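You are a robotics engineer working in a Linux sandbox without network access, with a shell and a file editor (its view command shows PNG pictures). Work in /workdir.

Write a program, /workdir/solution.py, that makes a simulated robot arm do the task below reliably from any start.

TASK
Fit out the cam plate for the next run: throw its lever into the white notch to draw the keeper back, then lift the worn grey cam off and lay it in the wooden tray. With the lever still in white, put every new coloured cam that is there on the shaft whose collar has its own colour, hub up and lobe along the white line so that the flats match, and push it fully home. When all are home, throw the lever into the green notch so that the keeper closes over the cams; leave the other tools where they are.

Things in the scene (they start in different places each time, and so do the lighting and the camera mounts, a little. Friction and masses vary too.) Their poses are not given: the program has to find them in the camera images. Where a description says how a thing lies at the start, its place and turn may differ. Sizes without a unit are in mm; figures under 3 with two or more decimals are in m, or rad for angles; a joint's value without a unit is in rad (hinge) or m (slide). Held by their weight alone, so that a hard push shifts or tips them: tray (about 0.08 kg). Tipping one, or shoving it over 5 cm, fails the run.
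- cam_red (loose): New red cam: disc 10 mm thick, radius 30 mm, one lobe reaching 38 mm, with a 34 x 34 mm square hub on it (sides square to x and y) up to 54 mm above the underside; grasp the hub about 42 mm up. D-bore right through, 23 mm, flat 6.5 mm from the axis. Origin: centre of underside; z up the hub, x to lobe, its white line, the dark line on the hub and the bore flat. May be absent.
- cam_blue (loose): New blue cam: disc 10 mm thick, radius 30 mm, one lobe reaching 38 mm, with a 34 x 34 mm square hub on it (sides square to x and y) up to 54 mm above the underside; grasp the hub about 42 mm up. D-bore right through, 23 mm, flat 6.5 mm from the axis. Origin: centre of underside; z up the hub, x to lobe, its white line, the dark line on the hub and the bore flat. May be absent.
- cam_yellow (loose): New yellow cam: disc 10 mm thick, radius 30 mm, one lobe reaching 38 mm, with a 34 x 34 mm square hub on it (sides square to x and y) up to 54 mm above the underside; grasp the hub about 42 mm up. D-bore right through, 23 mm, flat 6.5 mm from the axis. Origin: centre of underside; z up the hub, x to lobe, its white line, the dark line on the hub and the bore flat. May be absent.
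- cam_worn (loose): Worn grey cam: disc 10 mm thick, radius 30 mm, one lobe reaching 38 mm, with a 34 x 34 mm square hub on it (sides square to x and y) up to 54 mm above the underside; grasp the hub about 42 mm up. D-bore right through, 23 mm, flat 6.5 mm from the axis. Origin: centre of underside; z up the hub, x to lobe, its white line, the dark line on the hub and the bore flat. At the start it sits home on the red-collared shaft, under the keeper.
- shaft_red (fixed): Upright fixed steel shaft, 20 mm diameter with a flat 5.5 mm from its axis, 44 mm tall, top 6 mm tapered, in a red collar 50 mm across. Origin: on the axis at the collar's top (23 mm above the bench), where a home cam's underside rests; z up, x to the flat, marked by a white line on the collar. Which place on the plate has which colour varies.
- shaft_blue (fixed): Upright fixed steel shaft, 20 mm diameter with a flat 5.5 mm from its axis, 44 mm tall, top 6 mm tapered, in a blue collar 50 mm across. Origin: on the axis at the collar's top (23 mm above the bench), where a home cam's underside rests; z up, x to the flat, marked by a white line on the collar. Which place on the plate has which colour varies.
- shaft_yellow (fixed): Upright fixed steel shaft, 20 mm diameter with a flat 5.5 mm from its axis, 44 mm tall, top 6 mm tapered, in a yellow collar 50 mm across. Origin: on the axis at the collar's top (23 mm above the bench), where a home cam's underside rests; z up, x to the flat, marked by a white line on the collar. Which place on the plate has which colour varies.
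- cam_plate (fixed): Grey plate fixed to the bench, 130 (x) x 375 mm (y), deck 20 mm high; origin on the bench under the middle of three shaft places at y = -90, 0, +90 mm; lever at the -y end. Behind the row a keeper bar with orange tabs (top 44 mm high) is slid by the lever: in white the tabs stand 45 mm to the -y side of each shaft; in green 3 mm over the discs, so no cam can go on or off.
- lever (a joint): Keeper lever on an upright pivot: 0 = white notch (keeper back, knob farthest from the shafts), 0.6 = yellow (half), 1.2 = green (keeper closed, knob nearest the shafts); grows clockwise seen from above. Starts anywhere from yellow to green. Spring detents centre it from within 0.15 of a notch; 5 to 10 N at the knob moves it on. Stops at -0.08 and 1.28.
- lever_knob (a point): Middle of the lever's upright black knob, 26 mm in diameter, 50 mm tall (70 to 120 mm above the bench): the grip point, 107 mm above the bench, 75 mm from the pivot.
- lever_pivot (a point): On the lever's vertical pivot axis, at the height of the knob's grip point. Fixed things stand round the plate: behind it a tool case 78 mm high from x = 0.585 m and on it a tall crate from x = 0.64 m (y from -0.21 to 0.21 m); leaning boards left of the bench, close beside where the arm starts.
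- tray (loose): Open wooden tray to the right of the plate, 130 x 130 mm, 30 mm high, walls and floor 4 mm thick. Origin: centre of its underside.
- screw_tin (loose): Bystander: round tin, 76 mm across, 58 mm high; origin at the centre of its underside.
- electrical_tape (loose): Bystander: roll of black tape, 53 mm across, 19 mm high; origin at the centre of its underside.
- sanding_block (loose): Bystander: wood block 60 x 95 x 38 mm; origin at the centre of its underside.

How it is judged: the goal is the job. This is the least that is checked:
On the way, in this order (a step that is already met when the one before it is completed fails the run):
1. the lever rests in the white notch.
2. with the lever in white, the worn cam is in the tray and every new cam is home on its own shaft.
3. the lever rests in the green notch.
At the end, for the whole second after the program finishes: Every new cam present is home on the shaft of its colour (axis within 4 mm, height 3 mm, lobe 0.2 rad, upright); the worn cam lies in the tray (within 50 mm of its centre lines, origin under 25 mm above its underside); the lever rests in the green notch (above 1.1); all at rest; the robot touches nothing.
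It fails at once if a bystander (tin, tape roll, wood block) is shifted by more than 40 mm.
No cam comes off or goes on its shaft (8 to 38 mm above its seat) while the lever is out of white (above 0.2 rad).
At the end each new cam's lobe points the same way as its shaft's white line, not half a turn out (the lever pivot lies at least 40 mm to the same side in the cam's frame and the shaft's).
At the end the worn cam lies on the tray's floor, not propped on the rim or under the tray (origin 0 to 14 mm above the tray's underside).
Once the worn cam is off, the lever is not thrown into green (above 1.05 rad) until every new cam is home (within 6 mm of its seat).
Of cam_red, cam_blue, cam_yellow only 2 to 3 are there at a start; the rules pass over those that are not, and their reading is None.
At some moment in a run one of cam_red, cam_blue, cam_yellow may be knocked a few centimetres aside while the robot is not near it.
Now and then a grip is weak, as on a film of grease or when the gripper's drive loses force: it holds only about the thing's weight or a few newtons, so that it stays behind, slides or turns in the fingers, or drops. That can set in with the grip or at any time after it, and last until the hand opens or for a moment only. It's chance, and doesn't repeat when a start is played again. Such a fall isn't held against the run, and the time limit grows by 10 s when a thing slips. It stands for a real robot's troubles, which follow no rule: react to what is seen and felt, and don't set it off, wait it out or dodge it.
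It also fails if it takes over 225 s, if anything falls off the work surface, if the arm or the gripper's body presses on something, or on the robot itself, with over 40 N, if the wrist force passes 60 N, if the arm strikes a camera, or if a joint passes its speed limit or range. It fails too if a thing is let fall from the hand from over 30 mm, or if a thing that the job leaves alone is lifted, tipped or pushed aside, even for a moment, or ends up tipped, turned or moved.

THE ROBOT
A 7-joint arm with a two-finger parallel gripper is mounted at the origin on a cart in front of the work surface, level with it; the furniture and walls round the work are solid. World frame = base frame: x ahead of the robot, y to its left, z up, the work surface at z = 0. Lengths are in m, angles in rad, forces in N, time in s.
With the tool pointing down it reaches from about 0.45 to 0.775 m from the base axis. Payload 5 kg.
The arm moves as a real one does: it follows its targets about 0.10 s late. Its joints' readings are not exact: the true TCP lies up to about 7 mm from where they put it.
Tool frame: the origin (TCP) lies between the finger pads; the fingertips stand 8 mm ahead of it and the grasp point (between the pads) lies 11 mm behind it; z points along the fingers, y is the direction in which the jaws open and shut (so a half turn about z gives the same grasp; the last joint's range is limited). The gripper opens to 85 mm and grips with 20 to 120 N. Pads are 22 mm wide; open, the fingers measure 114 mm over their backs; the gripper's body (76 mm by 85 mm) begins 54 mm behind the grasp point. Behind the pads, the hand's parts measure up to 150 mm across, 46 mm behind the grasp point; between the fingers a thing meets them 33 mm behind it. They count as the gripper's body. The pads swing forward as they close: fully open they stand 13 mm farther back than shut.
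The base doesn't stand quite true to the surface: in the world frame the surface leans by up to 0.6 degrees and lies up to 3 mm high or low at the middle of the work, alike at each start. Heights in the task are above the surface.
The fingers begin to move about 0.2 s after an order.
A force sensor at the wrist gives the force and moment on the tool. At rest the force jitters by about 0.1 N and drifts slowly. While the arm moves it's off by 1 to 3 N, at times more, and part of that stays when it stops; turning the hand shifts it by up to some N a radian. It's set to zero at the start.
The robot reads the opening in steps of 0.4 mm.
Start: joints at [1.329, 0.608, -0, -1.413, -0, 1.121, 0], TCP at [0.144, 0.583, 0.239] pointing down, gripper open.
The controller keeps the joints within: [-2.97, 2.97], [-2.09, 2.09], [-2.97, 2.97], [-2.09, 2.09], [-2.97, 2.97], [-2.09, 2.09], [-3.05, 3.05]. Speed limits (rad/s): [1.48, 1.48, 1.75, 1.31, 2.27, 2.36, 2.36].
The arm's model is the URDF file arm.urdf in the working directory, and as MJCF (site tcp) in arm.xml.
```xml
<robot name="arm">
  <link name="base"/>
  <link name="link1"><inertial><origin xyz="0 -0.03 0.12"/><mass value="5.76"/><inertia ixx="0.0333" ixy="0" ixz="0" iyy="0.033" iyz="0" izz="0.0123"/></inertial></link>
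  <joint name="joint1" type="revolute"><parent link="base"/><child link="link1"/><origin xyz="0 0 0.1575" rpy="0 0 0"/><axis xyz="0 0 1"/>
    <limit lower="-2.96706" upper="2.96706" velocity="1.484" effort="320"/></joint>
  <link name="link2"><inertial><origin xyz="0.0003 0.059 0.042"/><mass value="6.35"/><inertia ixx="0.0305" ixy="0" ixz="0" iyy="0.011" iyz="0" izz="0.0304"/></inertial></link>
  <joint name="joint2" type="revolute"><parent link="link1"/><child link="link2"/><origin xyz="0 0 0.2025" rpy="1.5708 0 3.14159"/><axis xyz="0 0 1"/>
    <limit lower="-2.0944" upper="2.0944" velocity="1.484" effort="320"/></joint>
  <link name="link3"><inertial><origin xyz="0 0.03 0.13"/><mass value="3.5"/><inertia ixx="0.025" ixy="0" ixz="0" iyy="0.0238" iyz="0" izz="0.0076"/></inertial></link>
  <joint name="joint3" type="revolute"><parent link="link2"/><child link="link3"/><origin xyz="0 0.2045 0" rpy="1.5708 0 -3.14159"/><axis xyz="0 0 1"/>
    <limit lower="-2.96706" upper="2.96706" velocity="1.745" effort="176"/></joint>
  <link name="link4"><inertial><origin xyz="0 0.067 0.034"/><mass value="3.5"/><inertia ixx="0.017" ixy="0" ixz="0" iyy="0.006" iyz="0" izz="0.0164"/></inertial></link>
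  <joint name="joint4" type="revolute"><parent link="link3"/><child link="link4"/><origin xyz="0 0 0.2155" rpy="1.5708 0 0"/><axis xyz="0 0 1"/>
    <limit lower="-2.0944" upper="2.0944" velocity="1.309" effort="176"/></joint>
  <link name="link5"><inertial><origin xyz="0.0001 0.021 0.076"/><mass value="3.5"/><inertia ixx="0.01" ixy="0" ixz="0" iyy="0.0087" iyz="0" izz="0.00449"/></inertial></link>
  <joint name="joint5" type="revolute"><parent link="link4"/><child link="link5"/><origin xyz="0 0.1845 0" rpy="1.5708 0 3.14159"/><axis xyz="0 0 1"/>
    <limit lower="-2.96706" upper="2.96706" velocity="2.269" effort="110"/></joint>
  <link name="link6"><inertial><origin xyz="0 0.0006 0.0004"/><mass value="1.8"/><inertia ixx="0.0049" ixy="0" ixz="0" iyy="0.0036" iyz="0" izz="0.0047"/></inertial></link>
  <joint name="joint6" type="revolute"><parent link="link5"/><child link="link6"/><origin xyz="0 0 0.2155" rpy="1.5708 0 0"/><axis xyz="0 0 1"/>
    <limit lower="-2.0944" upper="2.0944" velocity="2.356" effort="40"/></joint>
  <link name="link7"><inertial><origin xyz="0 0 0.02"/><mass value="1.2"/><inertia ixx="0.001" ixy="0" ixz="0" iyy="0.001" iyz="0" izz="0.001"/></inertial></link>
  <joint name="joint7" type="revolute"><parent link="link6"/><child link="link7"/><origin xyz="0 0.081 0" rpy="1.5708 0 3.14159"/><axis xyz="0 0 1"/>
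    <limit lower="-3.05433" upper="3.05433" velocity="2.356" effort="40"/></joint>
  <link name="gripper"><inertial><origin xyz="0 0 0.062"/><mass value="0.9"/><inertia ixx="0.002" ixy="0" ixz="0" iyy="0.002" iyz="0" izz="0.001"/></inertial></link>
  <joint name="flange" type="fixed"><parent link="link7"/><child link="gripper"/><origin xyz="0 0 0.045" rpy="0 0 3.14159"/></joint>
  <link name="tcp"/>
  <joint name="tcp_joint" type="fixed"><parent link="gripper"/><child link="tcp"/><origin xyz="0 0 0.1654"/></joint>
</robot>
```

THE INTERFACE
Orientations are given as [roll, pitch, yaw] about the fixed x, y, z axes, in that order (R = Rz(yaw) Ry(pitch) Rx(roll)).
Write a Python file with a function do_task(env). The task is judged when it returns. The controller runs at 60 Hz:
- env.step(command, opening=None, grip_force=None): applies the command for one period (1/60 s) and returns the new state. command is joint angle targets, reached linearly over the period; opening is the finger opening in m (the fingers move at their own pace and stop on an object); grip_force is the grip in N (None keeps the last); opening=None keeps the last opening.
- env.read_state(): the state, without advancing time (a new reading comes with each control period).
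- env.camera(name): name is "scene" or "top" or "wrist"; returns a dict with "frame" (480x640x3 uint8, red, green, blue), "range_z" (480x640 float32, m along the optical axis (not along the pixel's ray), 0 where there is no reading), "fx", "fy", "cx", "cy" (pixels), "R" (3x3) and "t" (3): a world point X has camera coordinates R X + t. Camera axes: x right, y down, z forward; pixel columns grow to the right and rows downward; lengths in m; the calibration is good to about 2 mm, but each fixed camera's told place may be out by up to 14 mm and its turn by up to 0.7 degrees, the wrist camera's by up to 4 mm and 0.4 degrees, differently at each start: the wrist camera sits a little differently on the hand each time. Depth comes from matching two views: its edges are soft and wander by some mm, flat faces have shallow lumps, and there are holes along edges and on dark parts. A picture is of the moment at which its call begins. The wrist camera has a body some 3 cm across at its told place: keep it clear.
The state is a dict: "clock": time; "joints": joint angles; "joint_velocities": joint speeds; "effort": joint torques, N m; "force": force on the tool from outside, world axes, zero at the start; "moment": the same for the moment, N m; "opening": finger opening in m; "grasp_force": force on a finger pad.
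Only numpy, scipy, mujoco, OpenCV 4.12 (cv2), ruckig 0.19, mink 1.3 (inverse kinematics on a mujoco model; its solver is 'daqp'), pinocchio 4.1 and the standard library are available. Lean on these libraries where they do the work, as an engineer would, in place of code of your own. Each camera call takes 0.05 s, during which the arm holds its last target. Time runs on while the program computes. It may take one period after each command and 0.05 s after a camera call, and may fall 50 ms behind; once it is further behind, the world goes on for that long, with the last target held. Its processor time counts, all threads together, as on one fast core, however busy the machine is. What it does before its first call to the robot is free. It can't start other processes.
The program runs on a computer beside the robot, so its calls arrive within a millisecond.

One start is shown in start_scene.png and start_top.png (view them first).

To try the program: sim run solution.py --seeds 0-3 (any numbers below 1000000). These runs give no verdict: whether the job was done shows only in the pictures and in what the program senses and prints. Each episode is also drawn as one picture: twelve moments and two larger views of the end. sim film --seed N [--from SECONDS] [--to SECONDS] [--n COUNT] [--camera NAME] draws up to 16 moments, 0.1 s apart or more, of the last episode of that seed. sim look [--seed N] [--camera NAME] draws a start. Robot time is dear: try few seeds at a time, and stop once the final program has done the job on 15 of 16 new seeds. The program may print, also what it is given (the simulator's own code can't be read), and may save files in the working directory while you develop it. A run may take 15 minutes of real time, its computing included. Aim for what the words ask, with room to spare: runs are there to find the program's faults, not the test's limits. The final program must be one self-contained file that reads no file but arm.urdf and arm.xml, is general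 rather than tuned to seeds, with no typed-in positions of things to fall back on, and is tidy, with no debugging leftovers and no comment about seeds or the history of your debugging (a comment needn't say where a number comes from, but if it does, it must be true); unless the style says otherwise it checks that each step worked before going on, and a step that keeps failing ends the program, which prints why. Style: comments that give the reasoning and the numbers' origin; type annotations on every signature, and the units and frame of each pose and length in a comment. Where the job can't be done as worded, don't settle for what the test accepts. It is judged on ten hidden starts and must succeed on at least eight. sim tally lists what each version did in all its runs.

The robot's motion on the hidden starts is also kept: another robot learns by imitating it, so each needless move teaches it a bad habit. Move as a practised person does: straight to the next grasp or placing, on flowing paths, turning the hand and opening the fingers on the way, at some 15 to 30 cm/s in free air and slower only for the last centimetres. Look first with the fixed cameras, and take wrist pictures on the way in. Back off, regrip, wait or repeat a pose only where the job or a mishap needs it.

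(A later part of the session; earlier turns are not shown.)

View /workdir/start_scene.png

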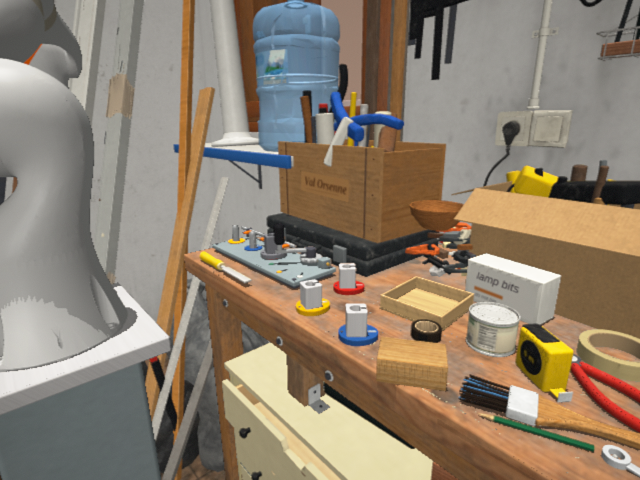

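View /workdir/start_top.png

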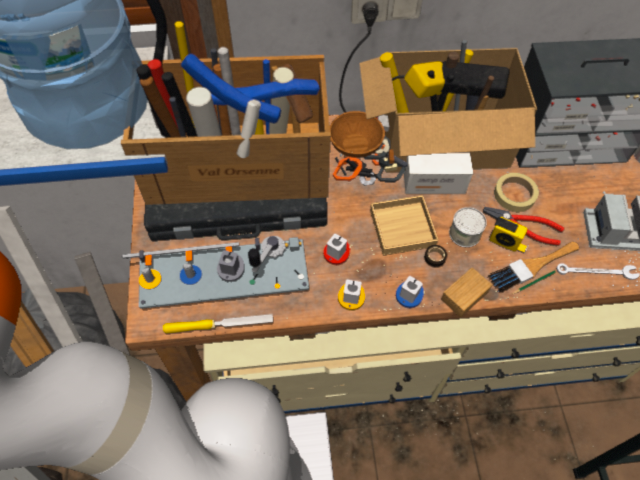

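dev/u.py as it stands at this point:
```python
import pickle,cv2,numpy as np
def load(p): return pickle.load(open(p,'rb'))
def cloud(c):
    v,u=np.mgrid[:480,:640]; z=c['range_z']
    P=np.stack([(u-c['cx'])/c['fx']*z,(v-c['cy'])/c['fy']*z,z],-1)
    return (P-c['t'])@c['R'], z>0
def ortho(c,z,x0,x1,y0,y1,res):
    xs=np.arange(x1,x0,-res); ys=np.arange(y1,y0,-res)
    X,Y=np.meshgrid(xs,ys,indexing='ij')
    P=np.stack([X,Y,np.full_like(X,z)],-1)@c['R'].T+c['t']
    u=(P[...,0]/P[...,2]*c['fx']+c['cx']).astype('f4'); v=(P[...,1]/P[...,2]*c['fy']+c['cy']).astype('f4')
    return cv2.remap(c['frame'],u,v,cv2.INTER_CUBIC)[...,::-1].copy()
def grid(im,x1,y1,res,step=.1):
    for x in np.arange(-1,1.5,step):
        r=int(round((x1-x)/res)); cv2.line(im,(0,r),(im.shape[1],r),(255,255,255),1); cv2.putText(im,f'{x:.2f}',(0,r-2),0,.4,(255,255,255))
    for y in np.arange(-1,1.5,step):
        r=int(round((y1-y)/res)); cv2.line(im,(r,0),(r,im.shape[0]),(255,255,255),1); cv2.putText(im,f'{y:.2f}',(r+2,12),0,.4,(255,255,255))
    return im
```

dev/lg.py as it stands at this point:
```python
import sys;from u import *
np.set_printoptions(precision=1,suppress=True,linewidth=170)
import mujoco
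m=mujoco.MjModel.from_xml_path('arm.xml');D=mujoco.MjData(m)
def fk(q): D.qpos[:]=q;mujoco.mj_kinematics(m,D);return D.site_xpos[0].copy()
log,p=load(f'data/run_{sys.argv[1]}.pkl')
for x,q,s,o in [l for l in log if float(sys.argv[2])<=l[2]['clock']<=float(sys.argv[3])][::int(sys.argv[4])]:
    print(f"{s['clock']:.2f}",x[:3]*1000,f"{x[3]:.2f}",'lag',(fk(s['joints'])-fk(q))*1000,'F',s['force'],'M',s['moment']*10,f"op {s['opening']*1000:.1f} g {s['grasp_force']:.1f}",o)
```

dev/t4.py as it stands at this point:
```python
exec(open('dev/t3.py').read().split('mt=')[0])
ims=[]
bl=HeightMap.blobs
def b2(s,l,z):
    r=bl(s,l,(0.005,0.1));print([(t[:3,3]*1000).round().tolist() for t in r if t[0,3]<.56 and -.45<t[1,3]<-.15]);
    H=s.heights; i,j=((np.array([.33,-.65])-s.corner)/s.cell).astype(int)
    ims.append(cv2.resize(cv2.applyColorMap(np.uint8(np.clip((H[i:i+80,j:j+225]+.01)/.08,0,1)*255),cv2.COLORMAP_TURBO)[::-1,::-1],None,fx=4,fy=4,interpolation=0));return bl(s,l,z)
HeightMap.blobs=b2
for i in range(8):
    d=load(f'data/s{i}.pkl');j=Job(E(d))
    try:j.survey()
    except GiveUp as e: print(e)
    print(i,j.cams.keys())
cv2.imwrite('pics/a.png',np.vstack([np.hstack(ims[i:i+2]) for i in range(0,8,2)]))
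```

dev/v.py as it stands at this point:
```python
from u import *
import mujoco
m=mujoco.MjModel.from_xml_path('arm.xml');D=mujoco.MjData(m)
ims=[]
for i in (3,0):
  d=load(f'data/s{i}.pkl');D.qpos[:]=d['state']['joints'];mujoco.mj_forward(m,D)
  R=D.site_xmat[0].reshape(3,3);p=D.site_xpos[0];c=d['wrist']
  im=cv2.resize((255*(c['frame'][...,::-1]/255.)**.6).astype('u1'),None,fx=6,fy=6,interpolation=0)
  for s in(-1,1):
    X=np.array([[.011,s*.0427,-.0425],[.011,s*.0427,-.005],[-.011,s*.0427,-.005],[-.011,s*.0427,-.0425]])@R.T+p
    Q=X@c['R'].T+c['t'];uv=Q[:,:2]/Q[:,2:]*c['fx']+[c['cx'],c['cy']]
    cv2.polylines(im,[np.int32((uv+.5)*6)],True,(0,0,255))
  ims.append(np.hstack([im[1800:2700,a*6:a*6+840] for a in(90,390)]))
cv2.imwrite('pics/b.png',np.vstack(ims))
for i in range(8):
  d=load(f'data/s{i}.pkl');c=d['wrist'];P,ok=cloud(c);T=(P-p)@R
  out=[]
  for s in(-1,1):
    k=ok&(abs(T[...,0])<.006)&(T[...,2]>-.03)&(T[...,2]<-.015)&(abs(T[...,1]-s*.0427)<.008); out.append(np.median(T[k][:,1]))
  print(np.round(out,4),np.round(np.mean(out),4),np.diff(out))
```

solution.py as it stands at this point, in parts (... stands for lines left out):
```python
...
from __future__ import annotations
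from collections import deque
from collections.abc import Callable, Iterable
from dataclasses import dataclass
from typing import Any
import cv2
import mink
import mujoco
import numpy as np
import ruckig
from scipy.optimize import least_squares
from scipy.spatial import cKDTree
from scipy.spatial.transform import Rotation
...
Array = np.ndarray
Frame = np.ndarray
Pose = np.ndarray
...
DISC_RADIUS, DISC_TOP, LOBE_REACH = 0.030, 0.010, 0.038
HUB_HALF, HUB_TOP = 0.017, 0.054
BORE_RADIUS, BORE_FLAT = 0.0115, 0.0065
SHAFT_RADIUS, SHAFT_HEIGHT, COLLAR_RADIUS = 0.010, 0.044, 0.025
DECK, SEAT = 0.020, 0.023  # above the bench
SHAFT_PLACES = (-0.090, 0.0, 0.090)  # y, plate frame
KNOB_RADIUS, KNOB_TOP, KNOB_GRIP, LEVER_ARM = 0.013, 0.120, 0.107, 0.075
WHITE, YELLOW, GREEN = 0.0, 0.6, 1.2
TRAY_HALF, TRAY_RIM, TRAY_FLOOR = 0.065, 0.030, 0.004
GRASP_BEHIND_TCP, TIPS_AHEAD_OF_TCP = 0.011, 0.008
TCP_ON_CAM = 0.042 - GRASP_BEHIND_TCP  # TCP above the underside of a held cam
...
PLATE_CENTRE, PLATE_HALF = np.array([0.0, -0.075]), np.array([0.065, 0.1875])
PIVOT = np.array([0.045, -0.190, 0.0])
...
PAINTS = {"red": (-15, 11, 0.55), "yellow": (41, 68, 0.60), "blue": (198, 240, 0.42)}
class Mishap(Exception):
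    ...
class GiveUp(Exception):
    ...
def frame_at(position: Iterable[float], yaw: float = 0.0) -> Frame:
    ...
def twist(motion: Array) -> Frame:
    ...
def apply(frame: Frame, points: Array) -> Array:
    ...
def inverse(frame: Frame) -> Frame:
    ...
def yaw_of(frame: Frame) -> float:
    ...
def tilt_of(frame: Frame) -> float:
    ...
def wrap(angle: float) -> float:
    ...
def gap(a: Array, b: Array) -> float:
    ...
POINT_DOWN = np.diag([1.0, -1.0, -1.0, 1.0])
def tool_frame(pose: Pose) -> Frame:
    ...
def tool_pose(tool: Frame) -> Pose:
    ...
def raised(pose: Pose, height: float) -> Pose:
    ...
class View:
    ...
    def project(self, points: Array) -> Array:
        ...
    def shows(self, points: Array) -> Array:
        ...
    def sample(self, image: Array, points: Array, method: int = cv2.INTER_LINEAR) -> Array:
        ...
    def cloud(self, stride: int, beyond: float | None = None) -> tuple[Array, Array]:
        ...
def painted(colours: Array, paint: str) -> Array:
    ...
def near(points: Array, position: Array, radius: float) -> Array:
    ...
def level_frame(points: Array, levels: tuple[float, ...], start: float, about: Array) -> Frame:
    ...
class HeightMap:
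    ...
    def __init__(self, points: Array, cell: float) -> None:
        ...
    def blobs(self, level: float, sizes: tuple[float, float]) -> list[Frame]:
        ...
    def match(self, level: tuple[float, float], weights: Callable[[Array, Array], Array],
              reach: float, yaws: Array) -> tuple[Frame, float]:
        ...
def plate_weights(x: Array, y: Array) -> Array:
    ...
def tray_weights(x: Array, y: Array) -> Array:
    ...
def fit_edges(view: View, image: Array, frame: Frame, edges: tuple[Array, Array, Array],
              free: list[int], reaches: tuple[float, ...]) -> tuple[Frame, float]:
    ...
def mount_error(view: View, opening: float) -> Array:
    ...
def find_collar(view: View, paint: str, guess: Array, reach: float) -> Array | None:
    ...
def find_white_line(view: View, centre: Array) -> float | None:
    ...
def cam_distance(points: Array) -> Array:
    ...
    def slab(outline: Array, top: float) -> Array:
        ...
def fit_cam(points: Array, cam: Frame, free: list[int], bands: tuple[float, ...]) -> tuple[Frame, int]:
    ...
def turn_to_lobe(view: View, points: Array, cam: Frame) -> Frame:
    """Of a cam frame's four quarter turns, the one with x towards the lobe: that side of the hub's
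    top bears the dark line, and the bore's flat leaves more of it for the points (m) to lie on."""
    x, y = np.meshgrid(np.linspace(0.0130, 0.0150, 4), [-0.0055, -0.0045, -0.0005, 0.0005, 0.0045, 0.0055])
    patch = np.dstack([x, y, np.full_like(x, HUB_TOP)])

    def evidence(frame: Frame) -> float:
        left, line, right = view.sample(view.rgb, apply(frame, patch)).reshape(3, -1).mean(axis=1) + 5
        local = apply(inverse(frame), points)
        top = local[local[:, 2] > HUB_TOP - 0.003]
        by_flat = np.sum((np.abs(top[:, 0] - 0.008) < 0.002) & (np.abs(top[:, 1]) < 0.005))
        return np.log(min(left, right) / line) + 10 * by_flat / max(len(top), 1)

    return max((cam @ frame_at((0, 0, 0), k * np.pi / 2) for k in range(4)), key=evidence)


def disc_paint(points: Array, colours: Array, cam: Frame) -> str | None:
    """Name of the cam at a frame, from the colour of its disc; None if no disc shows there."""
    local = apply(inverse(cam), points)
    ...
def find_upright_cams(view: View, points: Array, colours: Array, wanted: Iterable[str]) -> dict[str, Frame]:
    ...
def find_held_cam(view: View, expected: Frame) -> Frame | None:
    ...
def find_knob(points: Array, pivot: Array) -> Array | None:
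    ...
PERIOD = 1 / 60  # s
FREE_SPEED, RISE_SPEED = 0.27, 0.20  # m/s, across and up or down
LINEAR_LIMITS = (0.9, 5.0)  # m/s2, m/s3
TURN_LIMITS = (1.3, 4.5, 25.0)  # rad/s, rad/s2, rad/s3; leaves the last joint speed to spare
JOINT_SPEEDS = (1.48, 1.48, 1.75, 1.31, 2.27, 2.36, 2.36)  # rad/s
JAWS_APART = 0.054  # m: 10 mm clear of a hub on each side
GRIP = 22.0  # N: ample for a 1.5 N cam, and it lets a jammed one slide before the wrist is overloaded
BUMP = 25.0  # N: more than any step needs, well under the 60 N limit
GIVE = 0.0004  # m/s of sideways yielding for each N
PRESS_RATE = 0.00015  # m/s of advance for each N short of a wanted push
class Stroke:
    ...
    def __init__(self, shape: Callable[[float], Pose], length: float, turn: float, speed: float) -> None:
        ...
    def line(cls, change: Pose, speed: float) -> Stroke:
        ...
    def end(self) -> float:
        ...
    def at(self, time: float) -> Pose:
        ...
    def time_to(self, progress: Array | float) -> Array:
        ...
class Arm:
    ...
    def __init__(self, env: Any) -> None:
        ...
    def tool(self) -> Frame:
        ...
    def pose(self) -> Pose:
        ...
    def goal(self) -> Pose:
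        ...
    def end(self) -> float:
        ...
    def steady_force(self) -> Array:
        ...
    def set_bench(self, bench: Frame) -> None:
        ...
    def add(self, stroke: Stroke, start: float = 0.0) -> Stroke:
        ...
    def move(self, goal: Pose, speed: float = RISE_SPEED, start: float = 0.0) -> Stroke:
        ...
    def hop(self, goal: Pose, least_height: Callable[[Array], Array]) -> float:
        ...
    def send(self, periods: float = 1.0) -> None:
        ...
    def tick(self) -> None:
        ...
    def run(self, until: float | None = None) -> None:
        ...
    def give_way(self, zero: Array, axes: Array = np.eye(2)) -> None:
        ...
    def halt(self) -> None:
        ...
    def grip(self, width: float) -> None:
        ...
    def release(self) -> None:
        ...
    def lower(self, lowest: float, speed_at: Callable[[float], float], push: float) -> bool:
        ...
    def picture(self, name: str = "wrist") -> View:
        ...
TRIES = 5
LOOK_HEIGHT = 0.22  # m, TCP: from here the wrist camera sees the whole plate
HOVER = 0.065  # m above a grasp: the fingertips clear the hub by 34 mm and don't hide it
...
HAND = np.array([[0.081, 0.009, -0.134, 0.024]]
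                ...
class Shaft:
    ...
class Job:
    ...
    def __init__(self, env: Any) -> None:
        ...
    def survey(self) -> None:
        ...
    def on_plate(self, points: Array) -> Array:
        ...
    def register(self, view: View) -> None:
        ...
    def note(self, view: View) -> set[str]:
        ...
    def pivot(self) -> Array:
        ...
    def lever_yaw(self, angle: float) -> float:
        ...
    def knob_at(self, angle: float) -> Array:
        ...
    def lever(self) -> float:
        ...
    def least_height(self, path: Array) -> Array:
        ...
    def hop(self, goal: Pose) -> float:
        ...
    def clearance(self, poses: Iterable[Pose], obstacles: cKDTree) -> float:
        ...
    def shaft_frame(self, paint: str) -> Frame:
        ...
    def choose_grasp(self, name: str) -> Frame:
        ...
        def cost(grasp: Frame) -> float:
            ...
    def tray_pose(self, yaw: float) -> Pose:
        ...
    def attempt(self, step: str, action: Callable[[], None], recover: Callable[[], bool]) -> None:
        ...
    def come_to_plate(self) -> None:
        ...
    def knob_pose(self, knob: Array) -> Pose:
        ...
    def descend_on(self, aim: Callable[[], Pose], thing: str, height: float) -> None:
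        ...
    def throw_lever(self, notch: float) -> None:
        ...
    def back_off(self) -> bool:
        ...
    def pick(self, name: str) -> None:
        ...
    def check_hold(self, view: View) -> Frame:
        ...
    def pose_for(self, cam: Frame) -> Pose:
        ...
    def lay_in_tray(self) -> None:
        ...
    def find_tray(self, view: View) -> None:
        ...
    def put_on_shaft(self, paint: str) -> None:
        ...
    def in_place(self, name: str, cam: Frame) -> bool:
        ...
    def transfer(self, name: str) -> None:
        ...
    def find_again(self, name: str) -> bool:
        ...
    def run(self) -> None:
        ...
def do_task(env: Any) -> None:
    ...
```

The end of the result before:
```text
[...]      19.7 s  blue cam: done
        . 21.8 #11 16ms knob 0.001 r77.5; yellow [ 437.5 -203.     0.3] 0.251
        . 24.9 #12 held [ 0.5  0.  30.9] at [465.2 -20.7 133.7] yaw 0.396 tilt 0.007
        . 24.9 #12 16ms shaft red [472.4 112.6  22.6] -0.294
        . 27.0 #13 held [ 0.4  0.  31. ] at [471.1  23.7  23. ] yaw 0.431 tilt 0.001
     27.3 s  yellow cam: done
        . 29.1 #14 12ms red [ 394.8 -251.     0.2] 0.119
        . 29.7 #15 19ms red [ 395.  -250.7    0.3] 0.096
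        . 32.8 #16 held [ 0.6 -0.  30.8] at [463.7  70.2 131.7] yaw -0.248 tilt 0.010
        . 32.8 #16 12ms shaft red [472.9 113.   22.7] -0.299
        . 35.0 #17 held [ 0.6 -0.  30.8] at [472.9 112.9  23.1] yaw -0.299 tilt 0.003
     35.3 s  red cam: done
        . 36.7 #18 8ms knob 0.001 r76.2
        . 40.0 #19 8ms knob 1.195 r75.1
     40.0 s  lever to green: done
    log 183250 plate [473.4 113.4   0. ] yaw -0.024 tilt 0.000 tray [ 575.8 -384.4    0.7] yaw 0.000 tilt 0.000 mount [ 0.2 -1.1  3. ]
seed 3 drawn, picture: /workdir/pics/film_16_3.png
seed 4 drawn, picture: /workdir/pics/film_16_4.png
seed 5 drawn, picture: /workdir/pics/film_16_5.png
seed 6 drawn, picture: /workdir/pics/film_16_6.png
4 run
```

```bash
cd /workdir; cat > dev/plot.py <<'E'
import sys;from u import *
import mujoco
m=mujoco.MjModel.from_xml_path('arm.xml');D=mujoco.MjData(m)
def fk(q): D.qpos[:]=q;mujoco.mj_kinematics(m,D);R=D.site_xmat[0].reshape(3,3);return np.r_[D.site_xpos[0],np.arctan2(R[1,0],R[0,0])]
log,p=load(f'data/run_{sys.argv[1]}.pkl')
t=np.array([l[2]['clock'] for l in log]);X=np.array([fk(l[2]['joints']) for l in log]);v=np.linalg.norm(np.diff(X[:,:3],axis=0),axis=1)/np.diff(t)
im=np.full((1150,1800,3),255,'u1');sx=1780/t[-1]
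def pl(t,y,y0,s,c): cv2.polylines(im,[np.int32(np.c_[t*sx,y0-y*s])],False,c,1,cv2.LINE_AA);cv2.line(im,(0,y0),(1800,y0),(200,200,200))
pl(t[1:],v,250,700,(0,0,0));cv2.line(im,(0,40),(1800,40),(200,200,255));pl(t,X[:,2],450,800,(255,0,0));pl(t,X[:,3],560,50,(0,128,0));pl(t,np.array([np.linalg.norm(l[2]['force']) for l in log]),760,3,(0,0,255));pl(t,np.array([l[2]['opening'] for l in log]),760,1000,(128,128,0))
for k in range(0,int(t[-1]),2): cv2.putText(im,str(k),(int(k*sx),780),0,.4,(0,0,0))
for q in p: cv2.circle(im,(int(q[0]*sx),255),3,(0,0,255),-1)
cv2.polylines(im,[np.int32(np.c_[(0.62-X[:,1])*1500,1140-X[:,2]*1500])],False,(0,0,0),1,cv2.LINE_AA)
cv2.imwrite('pics/a.png',im)
E
python dev/plot.py 164532
cat > dev/t7.py <<'E'
import sys,glob; sys.path.insert(0,'.')
from u import *
src=open('solution.py').read().replace("    return max((cam @ frame_at((0, 0, 0), k * np.pi / 2) for k in range(4)), key=evidence)","    e=sorted(evidence(cam @ frame_at((0, 0, 0), k * np.pi / 2)) for k in range(4));print(round(e[-1]-e[-2],2),end=' ')\n    return max((cam @ frame_at((0, 0, 0), k * np.pi / 2) for k in range(4)), key=evidence)")
exec(src)
ims=[]
for f in glob.glob('data/run_*'):
  log,p=load(f);T=np.array([l[2]['clock'] for l in log])
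  for i,(t,n,d) in enumerate(p):
    if i<2: continue
    held=log[min(np.searchsorted(T,t),len(T)-1)][2]['opening']<.04
    v=View(**d);P,C=v.cloud(2,.046 if held else .012);r=find_upright_cams(v,P,C,['red','blue','yellow','worn'])
    for n,c in r.items():
        q=P[near(P,c[:3,3],.045)&(P[:,2]>c[2,3]+.006)];c2,k=fit_cam(q,c,list(range(6)),(.004,.002));print(f'{n[0]}({tilt_of(c2):.2f},{k/len(q):.2f})',end=' ')
  print()
for k,i in (('160654',11),('164532',9),('164532',12),('183250',9),('183250',12),('187510',14)):
    ims.append(load(f'data/run_{k}.pkl')[1][i][2]['rgb'][...,::-1])
cv2.imwrite('pics/b.png',np.vstack([np.hstack(ims[:3]),np.hstack(ims[3:])]))
E
python dev/t7.py
```

View /workdir/pics/a.png

View /workdir/pics/b.png

```text
1.57 w(0.01,0.73) 0.78 w(0.01,0.82) 2.11 1.94 r(0.00,0.92) y(0.01,0.91) 1.02 w(0.00,0.89) 0.79 y(0.01,0.93) 1.94 y(0.01,0.93) 2.31 r(0.01,0.91) 1.72 r(0.00,0.91) 2.16 r(0.01,0.90) 1.3 y(0.01,0.87) 1.45 y(0.01,0.80) 
1.29 w(0.01,0.74) 1.5 1.03 b(0.01,0.91) w(0.00,0.78) 1.39 w(0.00,0.90) 1.14 w(0.00,0.89) 1.67 y(0.01,0.93) 1.55 y(0.01,0.94) 1.78 1.51 r(0.00,0.90) b(0.00,0.91) 1.62 y(0.01,0.86) 1.63 r(0.01,0.91) 1.62 y(0.01,0.87) 1.69 r(0.01,0.88) 1.68 r(0.00,0.83) 
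1.29 w(0.01,0.74) 2.46 1.96 1.65 b(0.00,0.92) y(0.00,0.91) w(0.01,0.85) 2.28 b(0.01,0.92) 1.52 w(0.01,0.90) 1.97 0.19 b(0.01,0.94) w(0.00,0.95) 1.68 y(0.00,0.80) 1.76 r(0.01,0.93) 2.14 r(0.01,0.93) 1.88 y(0.01,0.86) 2.31 y(0.01,0.79) 
1.27 w(0.00,0.79) 1.57 y(0.01,0.91) 1.7 r(0.00,0.92) 1.51 w(0.00,0.91) 1.41 w(0.00,0.88) 1.56 w(0.00,0.87) 1.71 b(0.01,0.92) 1.71 b(0.00,0.94) 1.18 1.81 r(0.01,0.92) y(0.01,0.91) 1.34 b(0.01,0.88) 1.74 r(0.01,0.92) 1.64 y(0.00,0.87) 1.01 y(0.00,0.83) 
1.19 w(0.01,0.73) 1.75 1.46 b(0.00,0.93) w(0.01,0.84) 1.69 b(0.00,0.93) 1.36 w(0.00,0.89) 1.81 r(0.01,0.91) 1.81 b(0.00,0.94) 1.87 1.75 r(0.01,0.93) w(0.01,0.92) 1.69 1.46 w(0.01,0.91) r(0.00,0.90) 1.66 1.54 w(0.01,0.90) r(0.00,0.89) 1.56 b(0.01,0.86) 1.74 b(0.02,0.89)
```

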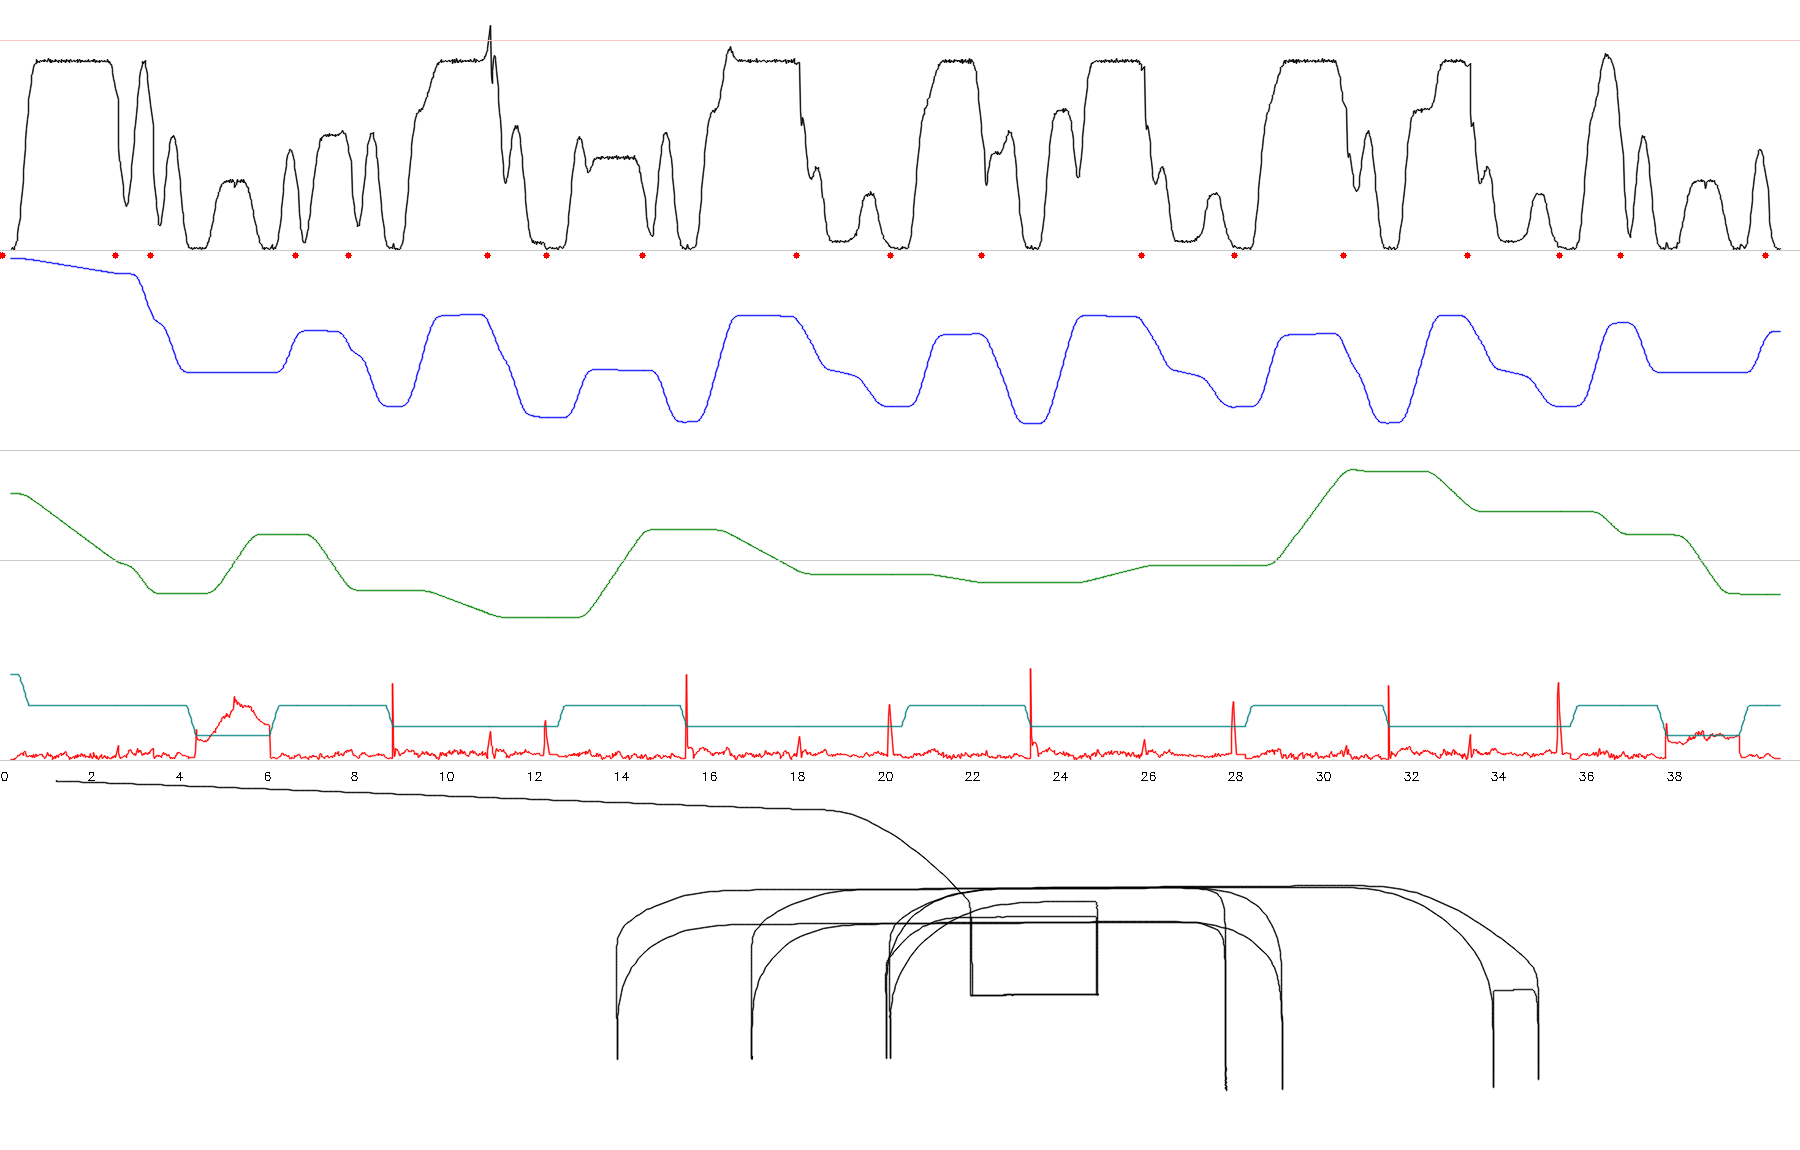

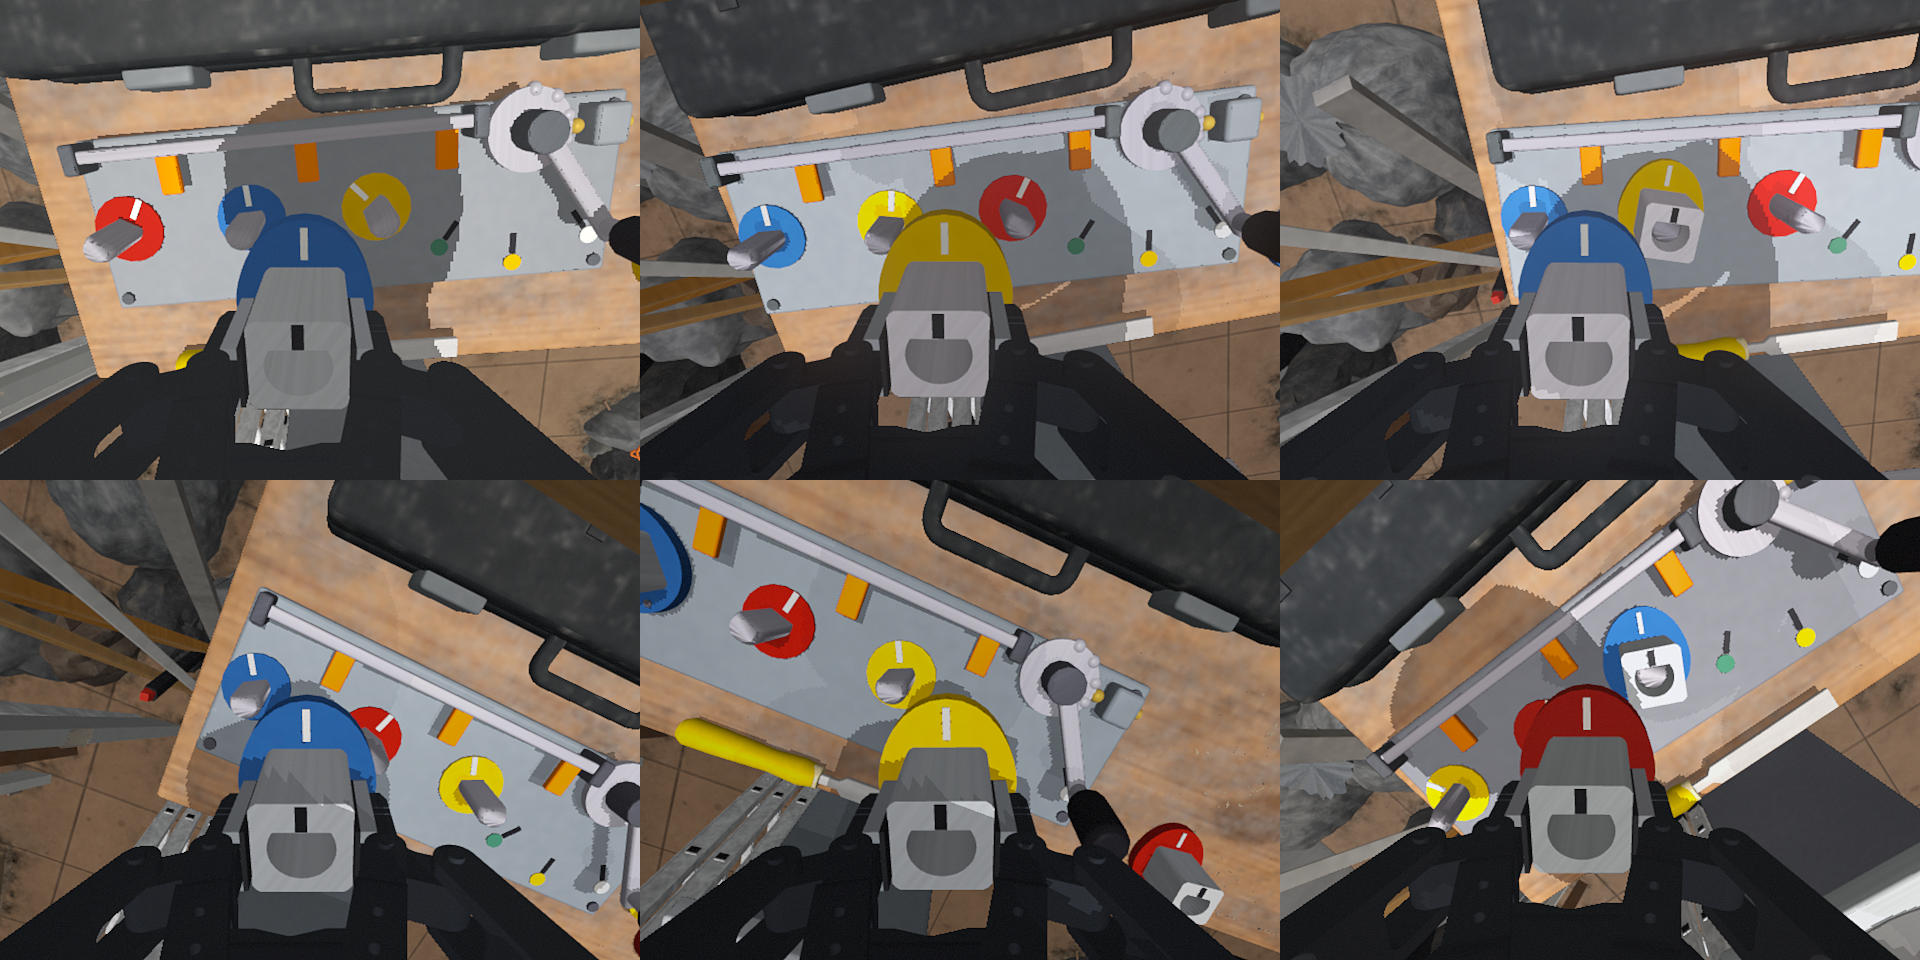

